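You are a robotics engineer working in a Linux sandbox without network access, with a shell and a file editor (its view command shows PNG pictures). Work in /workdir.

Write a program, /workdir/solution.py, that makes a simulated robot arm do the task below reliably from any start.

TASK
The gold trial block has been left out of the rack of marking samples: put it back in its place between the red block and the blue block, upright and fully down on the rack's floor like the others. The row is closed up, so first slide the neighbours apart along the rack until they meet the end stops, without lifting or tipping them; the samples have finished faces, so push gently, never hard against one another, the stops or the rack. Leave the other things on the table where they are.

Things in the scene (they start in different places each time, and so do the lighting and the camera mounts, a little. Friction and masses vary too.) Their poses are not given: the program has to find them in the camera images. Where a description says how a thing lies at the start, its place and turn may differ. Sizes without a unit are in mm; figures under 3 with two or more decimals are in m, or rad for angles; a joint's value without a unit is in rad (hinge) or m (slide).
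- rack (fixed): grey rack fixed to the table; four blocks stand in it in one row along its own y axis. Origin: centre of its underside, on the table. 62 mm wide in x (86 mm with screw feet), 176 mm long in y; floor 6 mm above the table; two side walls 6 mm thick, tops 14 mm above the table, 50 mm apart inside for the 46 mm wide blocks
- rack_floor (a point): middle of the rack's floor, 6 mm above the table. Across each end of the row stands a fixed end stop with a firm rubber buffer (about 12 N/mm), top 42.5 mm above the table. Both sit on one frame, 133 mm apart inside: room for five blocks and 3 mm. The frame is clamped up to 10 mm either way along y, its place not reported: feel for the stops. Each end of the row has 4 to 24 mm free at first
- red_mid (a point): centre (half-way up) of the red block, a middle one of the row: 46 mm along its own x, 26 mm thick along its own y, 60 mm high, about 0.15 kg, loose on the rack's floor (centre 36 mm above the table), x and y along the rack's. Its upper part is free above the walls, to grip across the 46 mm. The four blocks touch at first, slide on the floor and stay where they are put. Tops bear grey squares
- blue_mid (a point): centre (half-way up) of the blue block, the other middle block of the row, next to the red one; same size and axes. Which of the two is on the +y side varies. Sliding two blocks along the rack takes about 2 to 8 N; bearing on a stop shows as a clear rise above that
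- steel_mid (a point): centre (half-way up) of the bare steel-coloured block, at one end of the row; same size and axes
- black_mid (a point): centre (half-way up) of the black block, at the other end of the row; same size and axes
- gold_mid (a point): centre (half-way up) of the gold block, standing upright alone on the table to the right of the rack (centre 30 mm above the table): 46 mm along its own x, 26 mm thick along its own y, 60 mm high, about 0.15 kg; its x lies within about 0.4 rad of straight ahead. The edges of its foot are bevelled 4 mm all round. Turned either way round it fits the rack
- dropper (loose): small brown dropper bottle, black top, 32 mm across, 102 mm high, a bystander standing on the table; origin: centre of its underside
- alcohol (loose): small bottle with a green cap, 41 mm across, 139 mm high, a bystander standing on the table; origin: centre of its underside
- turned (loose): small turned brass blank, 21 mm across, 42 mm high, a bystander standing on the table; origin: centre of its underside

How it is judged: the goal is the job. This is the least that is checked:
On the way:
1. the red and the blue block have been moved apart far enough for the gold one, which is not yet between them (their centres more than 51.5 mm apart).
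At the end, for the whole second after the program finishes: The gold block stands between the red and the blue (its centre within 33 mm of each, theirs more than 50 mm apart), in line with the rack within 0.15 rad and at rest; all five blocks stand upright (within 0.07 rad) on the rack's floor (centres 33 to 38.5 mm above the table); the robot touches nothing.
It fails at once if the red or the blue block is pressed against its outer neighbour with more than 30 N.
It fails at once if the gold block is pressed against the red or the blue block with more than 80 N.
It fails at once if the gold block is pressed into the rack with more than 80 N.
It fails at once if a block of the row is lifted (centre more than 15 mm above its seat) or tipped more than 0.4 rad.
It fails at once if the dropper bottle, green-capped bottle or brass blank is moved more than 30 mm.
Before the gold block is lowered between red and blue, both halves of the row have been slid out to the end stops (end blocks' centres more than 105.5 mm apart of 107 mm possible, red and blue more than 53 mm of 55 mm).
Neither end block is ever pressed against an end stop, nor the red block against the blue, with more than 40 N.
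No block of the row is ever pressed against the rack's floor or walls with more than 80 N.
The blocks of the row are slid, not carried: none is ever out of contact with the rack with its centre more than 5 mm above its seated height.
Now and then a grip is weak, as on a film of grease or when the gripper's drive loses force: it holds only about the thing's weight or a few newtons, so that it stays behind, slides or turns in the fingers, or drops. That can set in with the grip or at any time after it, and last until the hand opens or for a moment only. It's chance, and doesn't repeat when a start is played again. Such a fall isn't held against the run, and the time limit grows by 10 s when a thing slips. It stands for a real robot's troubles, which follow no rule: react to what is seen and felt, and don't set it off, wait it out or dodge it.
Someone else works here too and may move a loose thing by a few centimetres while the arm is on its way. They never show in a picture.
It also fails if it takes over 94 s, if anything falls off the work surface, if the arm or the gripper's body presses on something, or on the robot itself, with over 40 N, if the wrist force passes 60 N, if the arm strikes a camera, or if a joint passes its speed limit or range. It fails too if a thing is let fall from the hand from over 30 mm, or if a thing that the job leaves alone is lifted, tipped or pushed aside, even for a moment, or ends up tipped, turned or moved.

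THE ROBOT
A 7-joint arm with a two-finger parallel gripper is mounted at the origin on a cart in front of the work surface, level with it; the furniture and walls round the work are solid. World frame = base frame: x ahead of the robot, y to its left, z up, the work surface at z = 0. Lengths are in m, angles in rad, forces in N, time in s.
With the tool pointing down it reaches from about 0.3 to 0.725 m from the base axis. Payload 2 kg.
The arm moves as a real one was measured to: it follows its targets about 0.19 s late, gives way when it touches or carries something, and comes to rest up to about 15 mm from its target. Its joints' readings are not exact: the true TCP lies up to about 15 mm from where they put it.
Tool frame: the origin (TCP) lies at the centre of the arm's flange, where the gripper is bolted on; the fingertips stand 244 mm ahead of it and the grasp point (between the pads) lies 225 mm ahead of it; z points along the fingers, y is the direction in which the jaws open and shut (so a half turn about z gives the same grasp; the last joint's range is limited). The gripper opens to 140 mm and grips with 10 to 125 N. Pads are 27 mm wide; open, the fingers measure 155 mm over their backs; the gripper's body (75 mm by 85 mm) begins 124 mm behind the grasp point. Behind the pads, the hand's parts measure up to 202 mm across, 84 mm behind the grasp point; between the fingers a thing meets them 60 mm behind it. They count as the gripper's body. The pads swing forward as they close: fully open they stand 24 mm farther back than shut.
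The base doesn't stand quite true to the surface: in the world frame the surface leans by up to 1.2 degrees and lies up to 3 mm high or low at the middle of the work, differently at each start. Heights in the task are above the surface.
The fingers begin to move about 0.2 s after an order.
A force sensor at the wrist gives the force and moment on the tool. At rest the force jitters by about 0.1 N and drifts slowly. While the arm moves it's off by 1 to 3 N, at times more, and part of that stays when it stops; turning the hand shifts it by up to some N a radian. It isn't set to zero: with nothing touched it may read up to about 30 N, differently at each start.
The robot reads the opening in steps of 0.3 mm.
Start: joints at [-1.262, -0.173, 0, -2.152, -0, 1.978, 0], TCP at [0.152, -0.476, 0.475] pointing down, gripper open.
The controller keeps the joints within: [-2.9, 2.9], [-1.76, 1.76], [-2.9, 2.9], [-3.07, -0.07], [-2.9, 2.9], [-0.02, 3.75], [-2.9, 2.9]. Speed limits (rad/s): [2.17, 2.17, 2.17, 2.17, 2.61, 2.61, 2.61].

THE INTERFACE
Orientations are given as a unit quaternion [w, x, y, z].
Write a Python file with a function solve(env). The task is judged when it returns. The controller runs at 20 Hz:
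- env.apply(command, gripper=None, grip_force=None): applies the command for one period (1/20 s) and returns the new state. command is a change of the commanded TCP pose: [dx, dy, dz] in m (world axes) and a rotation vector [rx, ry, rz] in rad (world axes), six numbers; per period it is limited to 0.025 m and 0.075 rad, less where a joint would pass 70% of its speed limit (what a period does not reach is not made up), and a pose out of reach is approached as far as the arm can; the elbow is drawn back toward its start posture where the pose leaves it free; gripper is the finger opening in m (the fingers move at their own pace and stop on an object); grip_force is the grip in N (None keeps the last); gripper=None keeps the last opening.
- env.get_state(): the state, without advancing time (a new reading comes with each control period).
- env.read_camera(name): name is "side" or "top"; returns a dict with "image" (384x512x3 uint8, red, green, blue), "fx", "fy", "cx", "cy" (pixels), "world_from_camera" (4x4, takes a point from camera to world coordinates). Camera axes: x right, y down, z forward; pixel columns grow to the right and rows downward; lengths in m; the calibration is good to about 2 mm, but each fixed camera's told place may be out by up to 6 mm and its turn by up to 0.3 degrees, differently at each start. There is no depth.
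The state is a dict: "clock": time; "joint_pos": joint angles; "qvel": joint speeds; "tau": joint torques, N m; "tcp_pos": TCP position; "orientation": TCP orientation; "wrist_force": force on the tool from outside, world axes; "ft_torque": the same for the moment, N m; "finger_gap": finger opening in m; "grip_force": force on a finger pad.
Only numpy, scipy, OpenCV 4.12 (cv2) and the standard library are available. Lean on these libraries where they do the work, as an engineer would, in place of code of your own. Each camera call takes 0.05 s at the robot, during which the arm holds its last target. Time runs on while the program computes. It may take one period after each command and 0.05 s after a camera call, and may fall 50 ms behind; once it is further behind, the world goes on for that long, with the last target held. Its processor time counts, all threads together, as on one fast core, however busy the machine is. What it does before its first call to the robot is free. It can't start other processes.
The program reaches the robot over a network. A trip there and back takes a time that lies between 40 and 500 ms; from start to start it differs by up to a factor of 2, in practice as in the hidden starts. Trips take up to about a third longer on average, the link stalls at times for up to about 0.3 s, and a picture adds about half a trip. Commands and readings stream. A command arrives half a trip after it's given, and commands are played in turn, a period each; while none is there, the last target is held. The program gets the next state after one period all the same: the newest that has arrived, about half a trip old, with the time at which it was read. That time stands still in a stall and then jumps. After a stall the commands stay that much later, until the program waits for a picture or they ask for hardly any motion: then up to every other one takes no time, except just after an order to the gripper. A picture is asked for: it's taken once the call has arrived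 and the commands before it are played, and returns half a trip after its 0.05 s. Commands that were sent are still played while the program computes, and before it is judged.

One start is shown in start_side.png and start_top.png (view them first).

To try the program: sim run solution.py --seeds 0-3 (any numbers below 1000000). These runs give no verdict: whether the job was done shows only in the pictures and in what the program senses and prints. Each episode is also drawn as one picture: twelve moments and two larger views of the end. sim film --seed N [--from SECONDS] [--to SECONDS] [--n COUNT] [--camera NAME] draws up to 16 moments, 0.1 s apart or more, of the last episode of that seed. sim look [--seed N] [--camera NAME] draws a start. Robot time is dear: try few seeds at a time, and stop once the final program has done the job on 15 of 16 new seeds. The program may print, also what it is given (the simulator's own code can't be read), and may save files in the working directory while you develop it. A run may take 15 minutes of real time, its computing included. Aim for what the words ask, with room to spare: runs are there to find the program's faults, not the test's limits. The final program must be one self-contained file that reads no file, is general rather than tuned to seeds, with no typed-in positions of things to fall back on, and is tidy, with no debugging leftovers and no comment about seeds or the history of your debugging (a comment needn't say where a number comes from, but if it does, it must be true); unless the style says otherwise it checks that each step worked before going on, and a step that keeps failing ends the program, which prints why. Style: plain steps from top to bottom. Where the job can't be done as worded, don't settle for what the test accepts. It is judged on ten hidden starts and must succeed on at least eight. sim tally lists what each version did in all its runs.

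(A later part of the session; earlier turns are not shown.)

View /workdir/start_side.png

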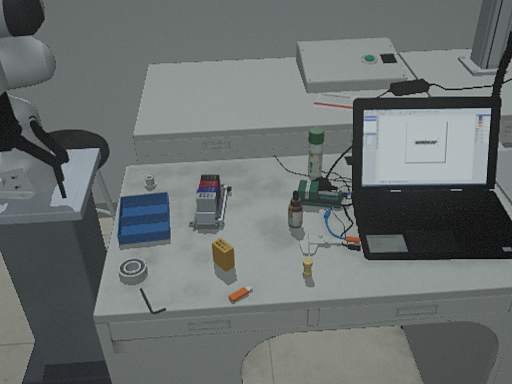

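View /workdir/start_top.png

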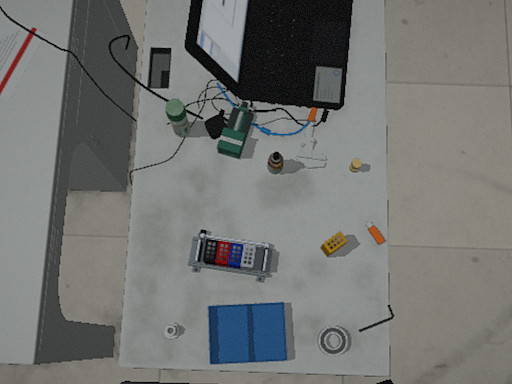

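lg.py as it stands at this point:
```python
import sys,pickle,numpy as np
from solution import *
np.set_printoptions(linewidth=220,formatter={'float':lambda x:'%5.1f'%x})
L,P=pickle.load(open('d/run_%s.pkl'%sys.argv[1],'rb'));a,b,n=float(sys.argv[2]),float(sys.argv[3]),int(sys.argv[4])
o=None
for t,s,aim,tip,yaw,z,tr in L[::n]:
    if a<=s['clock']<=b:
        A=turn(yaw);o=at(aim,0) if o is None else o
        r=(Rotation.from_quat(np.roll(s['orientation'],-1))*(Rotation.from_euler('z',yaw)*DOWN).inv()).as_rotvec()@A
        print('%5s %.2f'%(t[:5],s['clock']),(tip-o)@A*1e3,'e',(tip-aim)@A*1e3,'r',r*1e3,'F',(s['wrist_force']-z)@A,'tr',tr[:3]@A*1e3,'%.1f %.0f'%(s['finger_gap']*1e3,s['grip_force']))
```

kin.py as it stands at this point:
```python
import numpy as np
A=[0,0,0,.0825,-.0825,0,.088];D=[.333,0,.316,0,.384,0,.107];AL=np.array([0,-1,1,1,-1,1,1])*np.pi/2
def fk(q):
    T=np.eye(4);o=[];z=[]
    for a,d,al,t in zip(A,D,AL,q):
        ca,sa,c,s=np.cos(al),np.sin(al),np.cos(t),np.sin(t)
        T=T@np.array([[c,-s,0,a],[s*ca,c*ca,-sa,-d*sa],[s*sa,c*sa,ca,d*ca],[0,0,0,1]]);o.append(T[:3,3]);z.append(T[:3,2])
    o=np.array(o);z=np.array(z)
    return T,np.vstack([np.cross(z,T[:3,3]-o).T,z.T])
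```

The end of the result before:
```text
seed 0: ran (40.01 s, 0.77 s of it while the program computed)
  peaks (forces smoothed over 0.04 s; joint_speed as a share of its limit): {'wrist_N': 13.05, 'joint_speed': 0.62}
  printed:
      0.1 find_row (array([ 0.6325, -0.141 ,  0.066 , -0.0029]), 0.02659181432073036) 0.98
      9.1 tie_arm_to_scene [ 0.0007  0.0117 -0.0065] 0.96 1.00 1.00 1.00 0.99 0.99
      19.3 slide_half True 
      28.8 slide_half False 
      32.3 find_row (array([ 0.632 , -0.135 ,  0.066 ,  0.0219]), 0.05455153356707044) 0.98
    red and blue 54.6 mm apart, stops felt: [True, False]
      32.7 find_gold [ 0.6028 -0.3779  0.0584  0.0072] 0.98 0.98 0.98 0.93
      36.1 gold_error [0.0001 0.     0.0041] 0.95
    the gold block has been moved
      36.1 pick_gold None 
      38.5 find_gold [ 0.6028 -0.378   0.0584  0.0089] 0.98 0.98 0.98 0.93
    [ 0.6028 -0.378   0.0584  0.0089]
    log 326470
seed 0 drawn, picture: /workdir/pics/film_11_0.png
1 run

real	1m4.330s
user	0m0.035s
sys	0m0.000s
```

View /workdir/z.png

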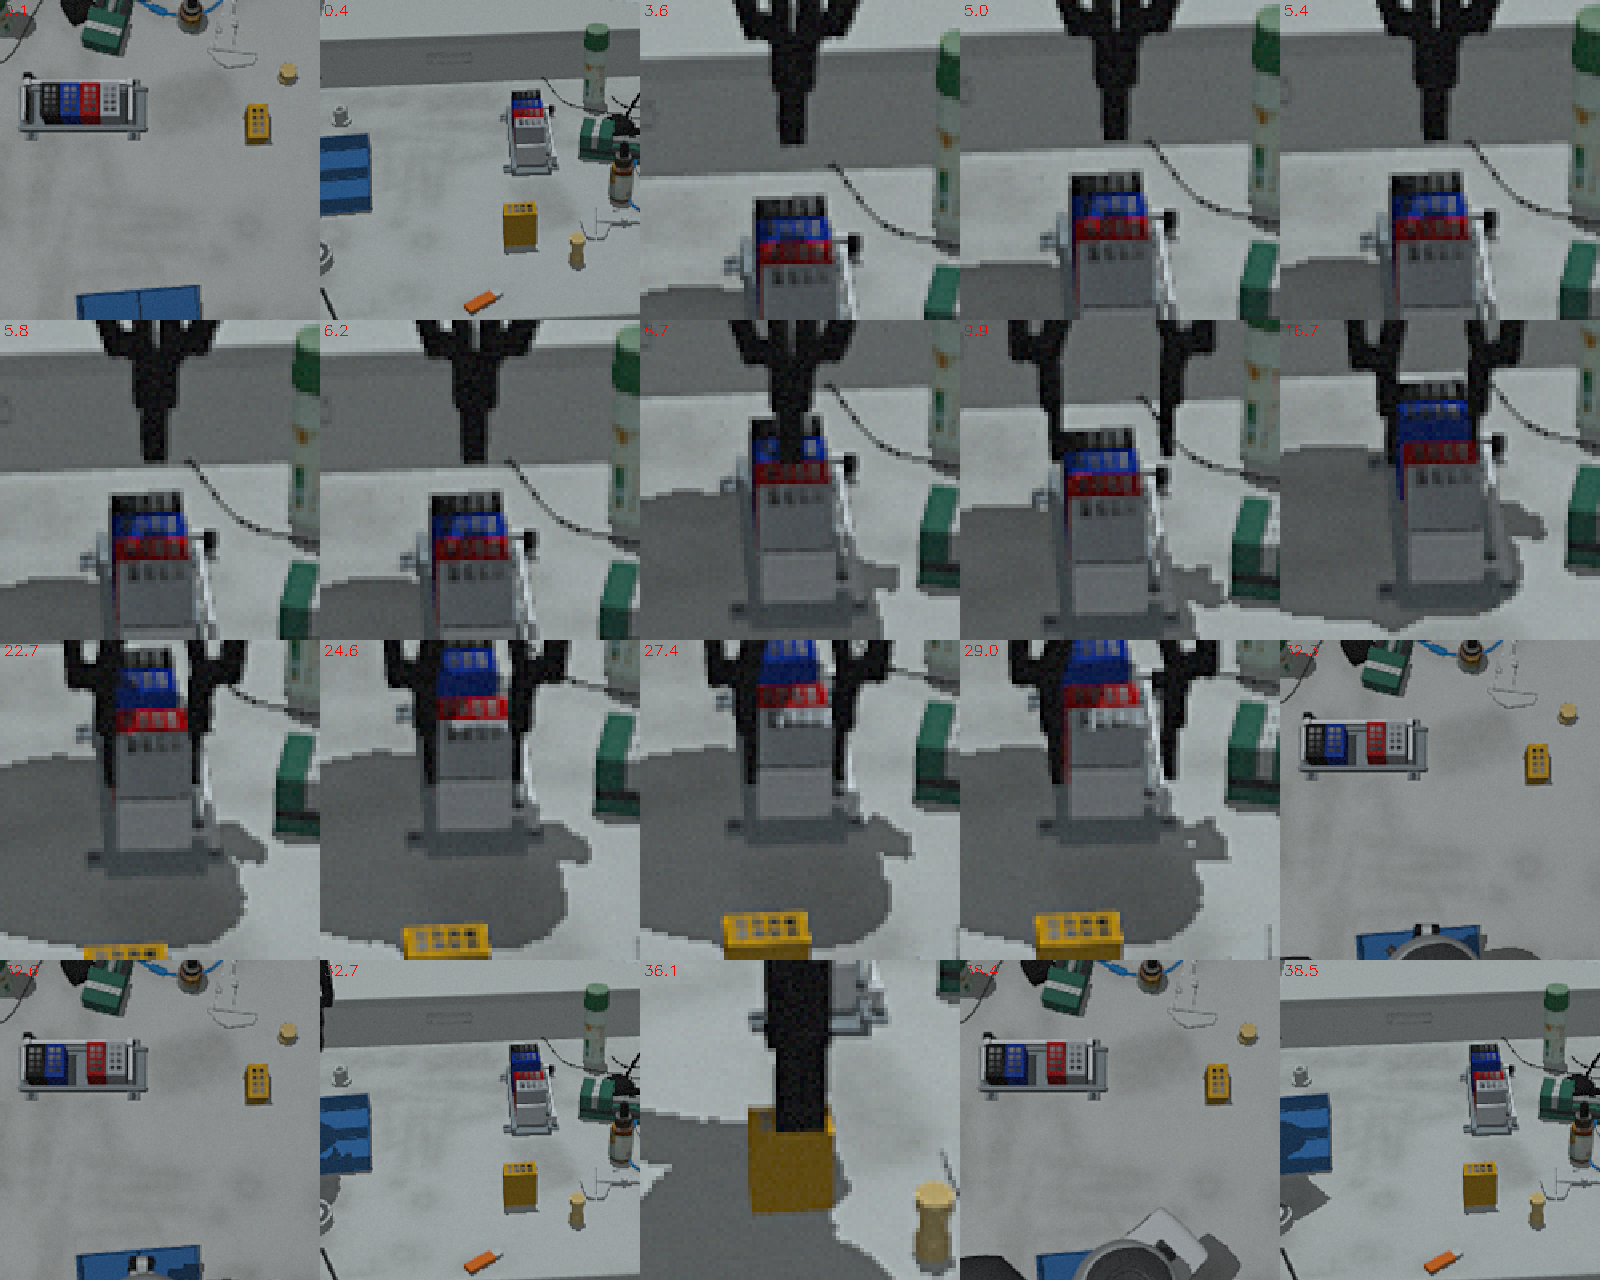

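```bash
cd /workdir; python3 lg.py 326470 2.8 30 4
```

```text
creep 2.88 [ -2.1   6.0 163.5] e [ -2.1   6.0  10.5] r [ 10.5 -20.2  16.7] F [  1.3  -0.2  -0.1] tr [  0.2  -5.9   0.1] 0.0 0
creep 3.08 [  0.6   0.7 155.0] e [  0.6   0.7   9.0] r [  5.8  -8.5   6.7] F [  2.1   0.9   0.5] tr [ -3.1  -7.0  -2.2] 0.0 0
creep 3.27 [ -3.5  -4.7 145.0] e [ -3.5  -4.7  -1.0] r [  3.3   7.9  -1.0] F [  0.8  -0.7  -0.1] tr [  0.8  -1.1   0.4] 0.0 0
creep 3.48 [ -2.8  -0.9 143.1] e [ -2.8  -0.9  -2.9] r [ -2.2  11.7   6.6] F [  0.4   0.6  -0.4] tr [  3.7   0.4   4.2] 0.0 0
creep 3.80 [ -1.2   0.5 145.2] e [ -1.0   0.5  11.3] r [-11.1   7.9  11.4] F [  0.9  -0.2  -0.2] tr [  3.2  -0.7   4.2] 0.0 0
creep 4.00 [ -0.4  -3.6 142.9] e [ -0.4  -3.6  10.9] r [-12.5   3.7   2.0] F [ -0.1   0.2   0.2] tr [  3.9   2.8  -3.7] 0.0 0
creep 4.20 [  0.2  -1.7 133.3] e [  0.2  -1.7   1.3] r [ -4.8   2.1  -4.8] F [  1.3  -0.7   0.2] tr [  3.3   4.7  -3.4] 0.0 0
creep 4.40 [ -0.2   1.7 128.6] e [ -0.2   1.7  -3.4] r [ -1.6   6.0  -4.9] F [  0.3   0.0  -0.2] tr [  3.8   2.0   2.2] 0.0 0
creep 4.60 [  0.6   1.0 129.0] e [  0.6   1.0  -3.0] r [ -2.2   3.3  -7.4] F [  1.1   0.1  -0.5] tr [  3.1   0.8   4.2] 0.0 0
  fly 4.81 [  0.7  -1.7 131.4] e [  0.7  -1.7  -0.6] r [ -1.5  -0.4  -5.2] F [  0.4  -0.7  -0.3] tr [  2.9   1.0   4.5] 0.0 0
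  fly 5.12 [  0.5  -2.5 131.3] e [ -0.1  -2.5   0.5] r [ -8.3   1.4  -2.9] F [ -0.0  -0.2  -0.8] tr [  0.0   0.0   0.0] 0.0 0
  fly 5.44 [  0.2  -3.1 130.8] e [ -1.0  -3.1   1.2] r [-12.3   3.1  -3.1] F [  0.3  -0.3   0.0] tr [  0.0   0.0   0.0] 0.0 0
  fly 5.64 [  0.1  -3.2 130.6] e [ -1.1  -3.2   1.0] r [-12.9   3.6  -4.1] F [  0.5  -0.3  -0.3] tr [  0.0   0.0   0.0] 0.0 0
  fly 5.97 [ -0.1  -3.0 130.1] e [ -1.9  -3.0   1.7] r [-13.4   4.6  -5.9] F [  0.9  -0.4  -0.0] tr [  0.0   0.0   0.0] 0.0 0
  fly 6.30 [  1.0  -2.9 130.2] e [ -2.9  -2.9   1.7] r [-13.0   6.6  -6.1] F [  0.7  -0.4  -0.4] tr [  0.0   0.0   0.0] 0.0 0
  fly 6.50 [  0.1  -2.7 125.4] e [ -3.8  -2.7  -3.1] r [-11.9  10.5  -6.0] F [ -0.2  -0.4   0.4] tr [  0.0   0.0   0.0] 0.0 0
creep 6.69 [ -1.0  -2.7 105.7] e [ -1.0  -2.7  17.7] r [-11.0  11.4  -5.5] F [  2.7   0.0   0.3] tr [  0.1   0.7  -1.1] 0.0 0
creep 6.89 [ -3.0  -1.9  87.8] e [ -3.0  -1.9  -0.2] r [ -7.6  15.7  -4.6] F [  0.8  -0.4  -0.2] tr [  3.2   2.4   2.1] 0.0 0
creep 7.09 [  0.2  -0.3  86.9] e [  0.2  -0.3  -1.1] r [ -3.1   6.5  -2.3] F [  0.3   0.2   0.0] tr [  3.0   2.1   3.9] 0.0 0
creep 7.30 [  1.6  -0.2  88.1] e [  1.6  -0.2   1.9] r [ -2.0   1.9  -1.0] F [  0.3   0.1  -0.4] tr [  1.0   1.9   3.7] 0.0 0
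creep 7.50 [  1.4  -0.9  88.0] e [  1.4  -0.9   4.2] r [ -1.4   1.7  -0.8] F [  0.4  -0.3  -0.1] tr [ -0.0   2.7   1.5] 0.0 0
creep 7.69 [  0.8  -0.5  85.5] e [  0.8  -0.5   4.1] r [ -0.8   0.6  -0.5] F [  0.4   0.3  -0.0] tr [ -0.4   3.2  -0.2] 0.0 0
creep 7.89 [ -0.8   0.5  81.5] e [ -0.8   0.5   2.5] r [ -0.6   0.7   0.1] F [  0.7   0.3   0.0] tr [  0.4   2.5  -0.0] 0.0 0
creep 8.09 [ -1.5   0.4  80.0] e [ -1.5   0.4   3.4] r [ -0.7   0.8  -0.1] F [  0.3   0.3   0.0] tr [  1.9   2.1  -0.5] 0.0 0
creep 8.29 [ -1.2  -0.3  79.5] e [ -1.2  -0.3   5.3] r [ -0.8  -1.2  -0.4] F [  0.5  -0.1  -0.0] tr [  2.5   2.5  -3.2] 0.0 0
creep 8.49 [ -1.0   0.1  76.0] e [ -1.0   0.1   4.2] r [ -0.3  -1.2  -0.1] F [  0.3  -0.1   0.2] tr [  3.1   2.6  -4.8] 0.0 0
  fly 8.82 [  0.5  12.0  66.0] e [ -0.4   0.3   3.6] r [ -0.7  -1.5  -0.2] F [ -1.0   0.1   4.3] tr [  3.3   2.3  -4.3] -0.0 2
  fly 9.02 [  0.6  12.0  66.1] e [ -0.3   0.3   3.7] r [ -1.3  -1.7  -0.1] F [ -0.7   0.4   1.7] tr [  3.3   2.3  -4.3] -0.0 1
 jaws 9.22 [  3.4  10.3  69.4] e [  2.5  -1.3 -11.6] r [ -5.2  -7.5  -0.7] F [ -0.1  -1.0  -0.9] tr [  0.0   0.0   0.0] -0.0 0
 jaws 9.42 [  5.9   8.9  75.8] e [  5.0  -2.8  -5.2] r [ -8.6 -13.6  -1.2] F [  0.3  -0.2   0.1] tr [  0.0   0.0   0.0] 9.8 0
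 jaws 9.62 [  5.9   8.7  76.7] e [  5.0  -2.9  -4.3] r [ -9.8 -13.8  -1.0] F [  0.5  -0.2  -0.1] tr [  0.0   0.0   0.0] 60.7 0
creep 9.97 [  5.7   8.4  76.7] e [  5.2  -6.3  -4.3] r [-11.1 -13.4  -1.1] F [  0.1  -0.4  -0.3] tr [ -1.2  -0.1   1.1] 61.9 0
creep 10.18 [  4.9   9.7  76.7] e [  4.9 -10.6  -4.3] r [-10.5 -10.5   0.5] F [  0.3  -0.2  -0.4] tr [ -5.2   4.4   4.6] 61.9 0
creep 10.37 [  3.2  17.2  79.3] e [  3.2  -3.1  -1.7] r [ -5.5  -3.7   6.9] F [  0.1  -0.8  -0.7] tr [ -6.6   6.2   5.8] 61.9 0
creep 10.57 [  3.5  22.1  83.0] e [  3.5   1.8   2.0] r [ -2.1  -4.5  10.0] F [  0.1   0.1   0.0] tr [ -8.5   2.1   3.0] 61.9 0
creep 10.78 [  1.4  18.6  82.1] e [  1.4  -1.7   3.1] r [ -2.4  -2.0   3.2] F [ -1.0  -0.7   0.1] tr [-10.6   2.2   1.0] 61.9 0
creep 10.97 [ -2.3  17.4  79.1] e [ -2.3  -2.9   8.1] r [ -1.1   4.6  -0.6] F [  0.0   0.1  -0.6] tr [ -8.4   5.6  -0.2] 61.9 0
creep 11.18 [ -7.8  20.6  73.8] e [ -7.8   0.3  10.8] r [  2.9  15.8   0.6] F [ -1.5   0.0  -0.9] tr [ -3.9   5.0  -3.7] 61.9 0
creep 11.37 [ -7.1  22.3  66.3] e [ -7.1   2.0   9.3] r [  2.5  10.5   2.9] F [ -0.8  -0.4  -0.2] tr [ -0.1   2.4  -7.5] 61.9 0
creep 11.57 [ -4.5  21.3  55.2] e [ -4.5   1.0   4.2] r [  1.1   2.4   2.0] F [ -0.4   0.2  -0.7] tr [  1.0   1.9  -4.2] 61.9 0
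creep 11.77 [ -5.0  20.4  49.1] e [ -5.0   0.1   6.1] r [  1.6   5.7   0.6] F [ -0.4  -0.7  -0.4] tr [  4.0   2.4  -2.9] 61.9 0
creep 11.97 [ -2.8  20.3  45.2] e [ -2.8   0.1  10.2] r [  1.0   1.2   0.9] F [  0.1  -0.3  -0.5] tr [  5.7   2.4  -6.5] 61.9 0
creep 12.17 [ -0.7  20.9  35.5] e [ -0.7   0.6   5.5] r [  1.2  -1.4   2.0] F [ -0.3  -0.3  -1.0] tr [  4.8   2.0  -8.1] 61.9 0
creep 12.37 [ -1.4  21.1  24.6] e [ -1.4   0.8  -5.4] r [  2.4   3.5   1.4] F [ -0.3   0.4  -1.1] tr [  5.4   1.3  -2.2] 61.9 0
creep 12.57 [ -0.6  20.2  24.4] e [ -0.6  -0.1  -5.6] r [  1.6   2.5  -0.1] F [ -0.4   0.9  -0.6] tr [  6.6   1.4   3.2] 61.9 0
creep 12.77 [  3.3  19.7  28.3] e [  3.3  -0.6  -1.7] r [ -0.3  -5.3   0.1] F [ -0.3  -0.0  -0.1] tr [  3.2   2.3   3.1] 61.9 0
creep 12.97 [  4.1  20.0  29.9] e [  4.1  -0.3  -0.1] r [ -1.0  -7.7   0.5] F [  0.0  -0.4  -0.0] tr [ -0.1   2.3   1.8] 61.9 0
creep 13.17 [  4.1  19.6  29.9] e [  4.1  -0.7  -0.1] r [ -1.5  -7.6  -0.0] F [ -0.3  -0.0  -0.2] tr [ -2.6   2.7   1.9] 61.9 0
creep 13.38 [  3.9  19.1  29.8] e [  3.9  -1.2  -0.2] r [ -1.8  -7.4  -0.7] F [ -0.2  -0.3  -0.4] tr [ -4.9   3.7   2.0] 61.9 0
creep 13.57 [  3.3  19.5  29.3] e [  3.3  -0.8  -0.7] r [ -1.6  -6.2  -0.2] F [ -0.8  -0.0  -0.4] tr [ -6.8   4.2   2.4] 61.9 0
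creep 13.77 [  2.6  20.1  28.6] e [  2.6  -0.2  -1.4] r [ -1.3  -4.7   0.4] F [ -0.3  -0.2  -0.2] tr [ -8.0   4.1   3.5] 61.9 0
creep 13.97 [  2.3  19.7  28.8] e [  2.3  -0.6  -1.2] r [ -1.5  -4.5  -0.1] F [ -0.7  -0.3  -0.1] tr [ -9.3   4.4   4.4] 61.9 0
 jaws 14.17 [  1.3  19.6  29.8] e [  1.3  -0.7  -0.2] r [ -1.2  -2.5  -0.5] F [ -0.1   0.5   0.2] tr [ -9.6   4.6   4.5] 61.9 0
 jaws 14.37 [  0.8  19.9  30.9] e [  0.8  -0.4   0.9] r [ -1.0  -2.0  -0.6] F [  1.4   0.4  -1.9] tr [ -9.6   4.6   4.5] 44.9 41
creep 14.57 [ -0.9  20.3  30.7] e [ -0.2  -0.6  -0.0] r [ -0.3   0.6  -0.7] F [ -0.0  -0.1  -0.1] tr [ -8.8   4.6   3.8] 44.9 42
creep 14.77 [ -0.9  20.4  30.7] e [ -0.2  -2.9   0.1] r [ -0.4   0.6  -0.6] F [  0.1  -0.5  -0.3] tr [ -8.6   5.4   3.8] 44.9 42
creep 14.97 [ -0.7  21.2  30.7] e [ -0.0  -4.4   0.3] r [ -0.6   0.7  -0.4] F [ -0.4  -1.0   0.3] tr [ -8.6   7.6   3.6] 44.9 42
creep 15.17 [ -0.2  25.1  30.7] e [  0.5  -3.0   0.5] r [ -0.6   0.9  -0.2] F [ -0.7  -0.4   0.4] tr [ -9.0   8.4   3.4] 44.9 42
creep 15.37 [ -0.4  29.3  30.8] e [  0.3  -1.2   0.7] r [ -0.5   1.7   0.4] F [  0.3  -0.8  -0.1] tr [ -9.4   6.9   3.0] 44.9 42
creep 15.57 [ -1.0  30.8  30.8] e [ -0.3  -2.1   0.8] r [ -0.4   2.6   0.3] F [  0.4  -1.0   0.4] tr [ -9.0   6.7   2.5] 44.9 42
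creep 15.77 [ -1.2  31.8  30.8] e [ -0.5  -3.5   1.0] r [ -0.3   2.9  -0.4] F [  0.9  -1.2   0.6] tr [ -8.5   8.2   1.9] 44.9 42
creep 15.97 [ -1.2  34.5  30.8] e [ -0.5  -3.1   1.2] r [ -0.3   3.4  -0.5] F [  0.9  -0.5   0.2] tr [ -8.2   9.2   1.2] 44.9 42
creep 16.17 [ -1.2  38.3  30.9] e [ -0.5  -1.7   1.3] r [ -0.2   4.0   0.1] F [  1.1  -1.1   0.7] tr [ -7.9   8.4   0.4] 44.9 42
creep 16.38 [ -1.2  40.0  30.9] e [ -0.5  -2.4   1.5] r [ -0.3   3.8  -0.6] F [  0.7  -1.9   1.1] tr [ -7.6   8.2  -0.4] 44.9 42
creep 16.73 [ -1.3  40.3  30.8] e [ -0.6  -4.0   1.6] r [ -0.9   0.3  -2.0] F [  0.9  -2.9   1.7] tr [ -7.3   9.7  -0.8] 44.9 42
creep 16.94 [ -1.3  40.4  30.8] e [ -0.5  -6.2   1.7] r [ -1.0  -0.0  -2.1] F [  0.4  -4.3   1.7] tr [ -7.0  13.1  -1.0] 44.9 42
creep 17.13 [ -1.3  40.9  30.9] e [ -0.5  -7.6   1.9] r [ -1.8   0.1  -2.3] F [  0.3  -6.5   2.4] tr [ -6.7  17.4  -0.9] 44.9 42
creep 17.33 [ -1.3  41.2  31.0] e [ -0.5  -7.3   2.0] r [ -3.6   0.2  -3.0] F [  0.2  -8.7   1.6] tr [ -6.4  22.2  -0.8] 44.9 42
creep 17.54 [ -1.2  41.4  31.0] e [ -0.5  -7.1   2.1] r [ -4.8  -0.1  -2.9] F [  0.1 -10.5   1.8] tr [ -6.1  26.4  -1.1] 44.9 42
creep 17.73 [ -1.2  41.6  31.1] e [ -0.5  -6.9   2.1] r [ -5.4  -0.2  -2.8] F [ -0.3 -11.7   1.5] tr [ -5.8  30.5  -1.4] 44.9 42
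creep 17.93 [ -1.2  41.7  31.1] e [  0.0   0.1   0.0] r [ -5.9  -0.1  -2.5] F [ -0.3 -12.7   2.0] tr [ -5.4  34.2  -3.0] 44.9 42
creep 18.13 [ -1.3  41.4  31.1] e [ -0.0  -0.2   0.0] r [ -6.3  -0.1  -3.0] F [  0.4 -10.0   1.4] tr [ -5.6  24.3  -1.6] 44.9 42
creep 18.33 [ -1.3  41.0  31.1] e [ -0.1  -0.6   0.0] r [ -6.5  -0.0  -3.5] F [  1.7  -6.9   0.3] tr [ -5.1  16.6  -0.8] 44.9 42
creep 18.54 [ -1.4  40.7  31.1] e [ -0.1  -1.0   0.0] r [ -2.5  -0.7  -4.2] F [  2.9  -4.4  -2.6] tr [ -3.7  11.4  -0.7] 44.9 41
creep 18.74 [ -1.5  40.4  30.8] e [ -0.2  -1.2  -0.2] r [  4.5  -1.7  -3.6] F [  3.0  -2.9  -2.4] tr [ -1.4   8.0  -2.7] 44.9 41
 jaws 18.93 [ -1.5  40.4  30.8] e [ -0.3  -1.3  -0.3] r [  5.3  -1.9  -3.4] F [  2.5  -2.5  -1.4] tr [ -0.8   7.4  -3.3] 44.9 41
 jaws 19.14 [ -1.4  41.8  30.3] e [ -0.2   0.1  -0.8] r [  8.2  -1.7  -3.6] F [ -0.4  -0.1  -0.1] tr [ -0.8   7.4  -3.3] 61.6 0
 jaws 19.33 [ -1.3  43.8  29.8] e [ -0.1   2.2  -1.3] r [ 10.9  -1.3  -3.1] F [ -0.3   0.3  -0.7] tr [ -0.8   7.4  -3.3] 61.9 0
creep 19.53 [ -1.3  43.9  29.8] e [ -0.2  12.1  -0.0] r [ 11.2  -1.3  -2.8] F [ -0.2   0.3  -0.3] tr [ -0.7   5.5  -2.0] 61.9 0
creep 19.73 [ -2.0  40.3  29.7] e [ -1.0  14.4  -0.1] r [ 10.5  -1.2  -0.8] F [ -0.2   0.7   0.3] tr [ -0.1   0.5  -2.0] 61.9 0
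creep 19.93 [ -3.5  29.6  29.5] e [ -2.6   3.7  -0.3] r [  7.8  -1.0  -3.0] F [ -0.2  -0.2  -0.1] tr [  2.1  -0.6  -1.7] 61.9 0
creep 20.14 [ -1.7  24.8  29.7] e [ -0.9   8.0  -0.1] r [  6.5  -3.6  -4.0] F [  0.1   0.1   0.0] tr [  2.9   3.0  -1.7] 61.9 0
creep 20.34 [  1.2  23.3  29.7] e [  1.7  15.5  -0.1] r [  5.4  -6.4  -0.7] F [  0.3   0.3  -0.2] tr [  0.9   0.3  -1.7] 61.9 0
creep 20.53 [  1.2  14.3  29.3] e [  1.7   6.5  -0.5] r [  2.9  -5.3  -0.2] F [  0.3  -0.1   0.0] tr [ -1.2  -4.8  -1.3] 61.9 0
creep 20.73 [ -0.9   5.1  29.2] e [ -0.5   6.2  -0.6] r [  2.3  -1.3  -3.0] F [ -0.3   0.1  -0.6] tr [ -0.1   0.4  -0.8] 61.9 0
creep 20.93 [ -0.1   3.1  30.0] e [  0.0  16.3   0.2] r [  2.2  -1.6  -0.3] F [ -0.3   0.4  -0.6] tr [  0.1   0.3  -1.0] 61.9 0
creep 21.13 [  0.6  -6.0  30.6] e [  0.7  10.2   0.8] r [  0.6  -1.8   1.1] F [  0.4   1.1   0.2] tr [ -0.8  -4.7  -1.9] 61.9 0
creep 21.33 [ -0.3 -17.4  29.5] e [ -0.3   2.9  -0.2] r [ -0.4  -0.4  -1.8] F [  0.5  -0.0  -0.0] tr [ -0.5  -0.5  -1.7] 61.9 0
creep 21.53 [ -0.2 -19.5  28.7] e [ -0.2   0.8  -1.1] r [ -0.2   0.5  -1.1] F [ -0.1   0.9  -0.1] tr [ -0.0   0.4  -0.4] 61.9 0
 jaws 21.73 [  0.5 -19.7  29.5] e [  0.5   0.6  -0.5] r [ -0.3  -0.0  -0.1] F [  0.2   0.2  -0.2] tr [ -0.1  -0.0  -0.0] 61.9 0
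 jaws 21.94 [  1.0 -19.8  30.2] e [  1.0   0.5   0.2] r [ -0.4  -0.5   0.3] F [  0.3   0.2   0.2] tr [ -0.1  -0.0  -0.0] 52.1 0
 jaws 22.13 [  1.1 -19.9  30.5] e [  1.1   0.4   0.5] r [  0.0   1.1   0.5] F [ -0.8  -0.1   2.0] tr [ -0.1  -0.0  -0.0] 44.9 42
creep 22.15 [  1.1 -19.9  30.5] e [  0.0   1.2   0.1] r [ -0.0   1.0   0.5] F [ -0.3  -0.1  -0.7] tr [ -1.2  -0.4   0.9] 44.9 42
creep 22.81 [  1.2 -19.9  30.6] e [  0.1   3.0   0.3] r [ -0.1   0.9   0.5] F [ -0.1  -0.3  -0.3] tr [ -1.3  -1.3   0.8] 44.9 42
creep 23.01 [  1.1 -20.5  30.7] e [ -0.0   4.8   0.4] r [ -0.1   0.8   1.5] F [ -0.1   0.8  -0.5] tr [ -1.4  -3.6   0.5] 44.9 42
creep 23.21 [  0.4 -24.1  30.6] e [ -0.7   3.6   0.6] r [ -0.1   0.6   1.3] F [ -0.3   0.9  -0.5] tr [ -0.8  -5.0   0.2] 44.9 42
creep 23.41 [  0.3 -28.8  30.6] e [ -0.7   1.3   0.7] r [ -0.4  -0.2  -0.1] F [ -0.3   1.0   0.5] tr [ -0.2  -3.5  -0.1] 44.9 42
creep 23.61 [  0.4 -29.1  30.6] e [ -0.7   3.4   0.9] r [  0.2   1.9  -0.1] F [ -0.4   1.4   0.3] tr [  0.2  -4.3  -0.6] 44.9 42
creep 23.81 [  0.4 -29.4  30.7] e [ -0.7   5.4   1.1] r [  0.5   2.9   0.8] F [ -0.6   2.9   0.9] tr [  0.7  -7.1  -1.2] 44.9 42
creep 24.02 [  0.3 -31.9  30.6] e [ -0.8   5.3   1.1] r [  0.4   2.6   1.6] F [ -1.0   3.6   0.6] tr [  1.1  -9.9  -1.9] 44.9 43
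creep 24.06 [  0.3 -32.8  30.5] e [ -0.8   5.7   1.2] r [  0.4   2.4   1.5] F [ -0.9   3.4   0.3] tr [  1.4 -10.4  -2.2] 44.9 43
creep 24.65 [  0.3 -39.9  29.9] e [ -0.8  -0.3   0.6] r [  0.2   1.9   0.3] F [ -1.2   2.9   2.0] tr [  1.6  -6.0  -1.9] 44.9 43
creep 24.85 [  0.3 -39.8  29.9] e [ -0.8   2.2   0.8] r [  0.3   1.9   0.5] F [ -1.5   1.9   1.6] tr [  2.0  -7.0  -1.9] 44.9 43
creep 25.05 [  0.3 -40.3  29.9] e [ -0.8   4.2   0.9] r [  0.3   1.9   0.4] F [ -1.2   2.9   1.6] tr [  2.4  -9.1  -2.0] 44.9 43
creep 25.25 [  0.3 -43.3  29.7] e [ -0.8   3.6   0.8] r [  0.1   1.5   0.4] F [ -0.8   2.2   1.6] tr [  2.9 -10.4  -2.2] 44.9 44
creep 25.45 [  0.3 -46.3  29.5] e [ -0.8   3.0   0.8] r [  1.6   2.2   0.4] F [ -1.4   4.1   2.2] tr [  3.4  -9.7  -2.3] 44.9 44
creep 25.65 [  0.3 -47.0  29.3] e [ -0.8   4.6   0.8] r [  2.1   3.3   0.3] F [ -0.7   2.0   0.3] tr [  3.8 -12.3  -2.1] 45.5 12
creep 25.86 [  0.7 -47.5  27.6] e [ -0.3   4.4  -0.9] r [  4.4   3.9  -1.2] F [ -0.9   6.2   1.2] tr [  3.8 -14.9  -1.3] 45.8 6
creep 26.06 [  0.7 -47.6  27.1] e [ -0.3   4.3  -1.5] r [  5.0   4.2  -1.5] F [ -1.1   6.7   1.2] tr [  4.0 -17.7   0.2] 45.8 6
creep 26.25 [  0.8 -47.7  27.1] e [ -0.3   4.2  -1.4] r [  5.5   4.0  -1.5] F [ -0.9   7.6   0.9] tr [  4.2 -20.3   1.0] 45.8 6
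creep 26.45 [  0.8 -47.7  27.1] e [ -0.3   4.1  -1.4] r [  6.0   3.8  -1.2] F [ -1.3   8.3   0.7] tr [  4.4 -22.8   1.8] 45.8 6
creep 26.66 [  0.8 -47.8  27.2] e [ -0.3   4.1  -1.4] r [  6.2   3.6  -1.1] F [ -1.4   9.2   0.9] tr [  4.6 -25.2   2.7] 45.8 7
creep 26.85 [  0.8 -47.9  27.2] e [ -0.0  -0.0   0.0] r [  6.4   3.5  -1.2] F [ -1.7   9.7   0.6] tr [  4.8 -29.1   4.8] 45.8 7
creep 26.92 [  0.8 -47.9  27.2] e [  0.0  -0.0   0.0] r [  6.4   3.5  -1.1] F [ -1.4   9.7   0.4] tr [  3.9 -23.4   5.0] 45.8 7
creep 27.52 [  0.9 -47.6  27.2] e [  0.1   0.2   0.0] r [  6.6   3.4  -0.8] F [ -2.2   7.4   0.4] tr [  3.1 -20.1   5.2] 45.8 6
creep 27.73 [  1.0 -47.3  27.3] e [  0.2   0.5   0.1] r [  6.8   3.2  -0.4] F [ -0.2   4.9   0.0] tr [  1.5 -14.5   5.6] 45.8 5
creep 27.93 [  1.6 -47.1  27.7] e [  0.8   0.7   0.5] r [  6.0   1.8   0.7] F [ -0.4   3.2  -0.2] tr [  1.1 -10.7   5.5] 45.8 6
 jaws 28.13 [  2.0 -46.9  28.0] e [  1.2   1.0   0.9] r [  0.6   1.4   7.4] F [ -1.0   2.7   0.0] tr [  0.8  -9.3   5.4] 45.8 6
 jaws 28.33 [  3.5 -47.4  28.5] e [  2.8   0.4   1.3] r [ -4.0  -3.4  11.0] F [  0.4   1.1   0.6] tr [  0.8  -9.3   5.4] 57.8 0
 jaws 28.42 [  4.4 -49.9  29.3] e [  3.7  -2.0   2.2] r [ -9.9  -6.4  13.2] F [ -0.6  -0.2   0.9] tr [  0.8  -9.3   5.4] 61.9 0
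 jaws 28.73 [  4.1 -52.9  30.1] e [  3.3  -5.1   2.9] r [-14.8  -6.8  13.1] F [  0.3   0.0  -0.1] tr [  0.8  -9.3   5.4] 61.9 0
creep 29.13 [  4.1 -53.0  30.2] e [  0.0  -0.0  -9.0] r [-14.9  -6.8  13.2] F [  0.3  -0.1  -0.1] tr [ -2.5  -4.2   2.5] 61.9 0
creep 29.32 [  5.8 -53.8  34.5] e [  1.8  -0.9 -13.6] r [-17.1 -12.9  12.8] F [  0.6  -0.6   0.5] tr [ -3.4  -3.8   4.2] 61.9 0
creep 29.53 [  6.8 -55.4  45.4] e [  2.7  -2.5  -2.8] r [-19.3 -19.0  11.0] F [ -0.4   1.3  -0.8] tr [ -7.0  -1.5   5.4] 61.9 0
creep 29.73 [  2.0 -55.5  51.0] e [ -2.1  -2.5  -9.1] r [-14.6  -3.8   8.5] F [  0.0   0.1  -0.2] tr [ -4.3   0.1   2.4] 61.9 0
  fly 29.93 [  2.3 -56.2  55.9] e [ -1.7  -3.2 -10.1] r [-13.1   1.2   7.3] F [  0.6   0.5  -0.8] tr [ -3.2   0.6   2.4] 61.9 0
```

```bash
cd /workdir; cat > sur.py <<'E'
import numpy as np
from scipy.spatial.transform import Rotation as Rot
from kin import *
MS=[4.97,.65,3.23,3.59,1.23,1.67,1.9];COM=[[0,0,-.05],[0,-.03,0],[.028,.039,-.067],[-.053,.104,.027],[-.012,.041,-.038],[.06,-.014,-.01],[0,0,.02]];IN=[.3,.02,.03,.025,.025,.004,.008]
def mass(q):
    T=np.eye(4);o=[];z=[];M=np.eye(7)*.1
    for i,(a,d,al,t) in enumerate(zip(A,D,AL,q)):
        ca,sa,c,s=np.cos(al),np.sin(al),np.cos(t),np.sin(t)
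        T=T@np.array([[c,-s,0,a],[s*ca,c*ca,-sa,-d*sa],[s*sa,c*sa,ca,d*ca],[0,0,0,1]]);o.append(T[:3,3]);z.append(T[:3,2])
        Z=np.array(z);V=np.cross(Z,T[:3,3]+T[:3,:3]@COM[i]-np.array(o));M[:i+1,:i+1]+=MS[i]*V@V.T+(IN[i] if i else .01)*Z@Z.T
    return M
Q0=np.array([-1.262,-.173,0,-2.152,0,1.978,0])
class Env:
    def __init__(s,f,k=1,delay=9,back=3):
        s.f=np.array(f);s.k=k;s.q=Q0.copy();s.v=np.zeros(7);s.qc=Q0.copy();T=fk(Q0)[0];s.p=T[:3,3];s.R=Rot.from_matrix(T[:3,:3]);s.t=0;s.buf=[Q0]*delay;s.h=[(0,Q0,s.v)]*back;s.lam=np.zeros(7);s.back=back;s.log=[]
    def get_state(s):
        t,q,v=s.h[-s.back];T=fk(q)[0]
        return dict(clock=t,joint_pos=q,qvel=v,tcp_pos=T[:3,3],orientation=np.roll(Rot.from_matrix(T[:3,:3]).as_quat(),1),wrist_force=np.zeros(3),finger_gap=.06,grip_force=0)
    def read_camera(s,n):
        for i in range(round(1+s.back*.6)): s.apply(np.zeros(6))
    def apply(s,c,**k):
        s.p=s.p+c[:3];s.R=Rot.from_rotvec(c[3:])*s.R;old=s.qc
        for i in range(2):
            T,J=fk(s.qc);e=np.r_[s.p-T[:3,3],(s.R*Rot.from_matrix(T[:3,:3]).inv()).as_rotvec()];Jp=np.linalg.pinv(J)
            s.qc=s.qc+Jp@e+(np.eye(7)-Jp@J)@(Q0-s.qc)*(.02 if i==0 else 0)
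        J=fk(s.q)[1];M=mass(s.q);h=.01
        K=s.k*(J.T@np.diag([400]*3+[15]*3)@J+np.diag([40,30,50,25,35,25,10]));Dm=J.T@np.diag([37]*3+[2]*3)@J+np.diag([4,6,5,5,3,2,1])
        Ai=np.linalg.inv(M+h*Dm)
        for i in range(5):
            s.buf.append(old+(s.qc-old)*(i+1)/5);qd=s.buf.pop(0)
            v=Ai@(M@s.v+h*K@(qd-s.q)+s.lam)
            for it in range(3):
                for j in range(7):
                    n=min(max(s.lam[j]-v[j]/Ai[j,j],-h*s.f[j]),h*s.f[j]);v=v+Ai[j]*(n-s.lam[j]);s.lam[j]=n
            s.v=v;s.q=s.q+h*v;s.t+=h;s.h.append((s.t,s.q,v))
        st=s.get_state();s.log.append(st);return st
def tip(s):
    R=Rot.from_quat(np.roll(s['orientation'],-1));return s['tcp_pos']+R.apply([0,0,.244])
if __name__=='__main__':
    import pickle
    from scipy.optimize import least_squares
    np.set_printoptions(precision=2,suppress=True,linewidth=200)
    L,pics=pickle.load(open('d/p1.pkl','rb'));L=[l for l in L if l[3]['clock']<22]
    def res(x):
        e=Env(x[:7],1,dl);r=[]
        for t,p,q,s in L:
            m=e.apply(np.r_[p-e.p,(Rot.from_quat(q)*e.R.inv()).as_rotvec()])
            r.append(np.r_[m['tcp_pos']-s['tcp_pos'],.2*(Rot.from_quat(np.roll(m['orientation'],-1))*Rot.from_quat(np.roll(s['orientation'],-1)).inv()).as_rotvec()])
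        return np.array(r).ravel()*1e3
    x=np.array([.3,1.1,.3,.9,.7,.45,.33]);c={}
    for dl in (2,4,6,8,10): c[dl]=res(x).std()
    print(c);dl=min(c,key=c.get)
    b=least_squares(res,x,diff_step=.03,max_nfev=8,loss='soft_l1');print(b.x,b.fun.reshape(-1,6).std(0),b.fun.reshape(-1,6)[100:].std(0))
E
time OMP_NUM_THREADS=1 python3 sur.py
```

```text
{2: np.float64(4.358260294114828), 4: np.float64(3.7414564877501633), 6: np.float64(3.134636960894213), 8: np.float64(2.545826926537994), 10: np.float64(1.9921131289672047)}
[0.69 1.03 0.72 1.06 0.58 0.7  0.38] [2.52 2.45 1.33 1.04 0.51 0.98] [0.7  0.6  0.51 0.82 0.34 0.57]

real	0m31.833s
user	0m31.772s
sys	0m0.048s
```

```bash
cd /workdir; sed -i 's/(2,4,6,8,10)/(12,13,14,15,16,18)/; s/x=np.array(\[.3,1.1.*c={}/x=np.array([.6,1.05,.6,1.05,.6,.6,.36]);c={}/' sur.py; time OMP_NUM_THREADS=1 python3 sur.py
python3 - <<'E'
import pickle,numpy as np
L,p=pickle.load(open('d/p1.pkl','rb'))
for t,p,q,s in L[52:82]: print(round(s['clock'],3),round(p[2]*1e3,1),round(s['tcp_pos'][2]*1e3,1),np.round(s['tau'],2)[[1,3,5]])
E
```

```text
{12: np.float64(1.3718484377161988), 13: np.float64(1.2125418968603734), 14: np.float64(1.1259485558881903), 15: np.float64(1.1289607705303704), 16: np.float64(1.2208793485404665), 18: np.float64(1.596796378857556)}
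[0.6  0.98 0.57 1.03 0.58 0.68 0.36] [0.75 0.95 0.88 1.05 0.52 0.66] [0.61 0.61 0.78 0.84 0.36 0.53]
2.867 440.0 439.4 [-26.39  24.3    3.  ]
2.917 440.0 439.4 [-26.43  24.25   3.  ]
2.967 440.0 439.5 [-26.42  24.3    2.99]
3.025 439.2 439.6 [-26.47  24.29   2.99]
3.075 436.9 439.7 [-26.54  24.31   2.98]
3.117 433.3 439.7 [-26.54  24.26   2.97]
3.175 428.6 439.8 [-26.47  24.07   3.01]
3.225 422.8 439.7 [-26.19  23.64   3.1 ]
3.267 416.2 439.4 [-25.87  23.1    3.2 ]
3.317 409.0 438.7 [-25.51  22.32   3.25]
3.367 401.3 437.2 [-25.27  21.54   3.18]
3.425 393.2 434.1 [-25.29  21.04   3.13]
3.467 385.0 430.7 [-25.47  20.97   3.08]
3.517 376.8 425.4 [-25.9   21.07   3.08]
3.567 368.7 418.7 [-26.4   21.25   3.13]
3.617 361.0 411.0 [-27.01  21.49   3.15]
3.667 353.8 402.6 [-27.66  21.62   3.17]
3.717 347.2 393.9 [-28.23  21.76   3.24]
3.767 341.4 385.0 [-28.83  21.87   3.25]
3.817 336.7 376.3 [-29.34  21.86   3.25]
3.875 333.1 366.5 [-29.95  21.87   3.22]
3.917 330.8 360.0 [-30.34  21.86   3.22]
3.967 330.0 352.7 [-30.86  21.86   3.25]
4.017 330.0 346.3 [-31.25  21.83   3.29]
4.067 330.0 340.8 [-31.7   21.85   3.28]
4.117 330.0 336.3 [-32.17  21.89   3.3 ]
4.167 330.0 333.1 [-32.42  21.85   3.28]
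4.217 330.0 331.1 [-32.36  21.63   3.32]
4.275 330.0 330.0 [-32.01  21.44   3.24]
4.317 330.0 329.9 [-31.78  21.36   3.22]

real	0m31.259s
user	0m31.161s
sys	0m0.048s
```

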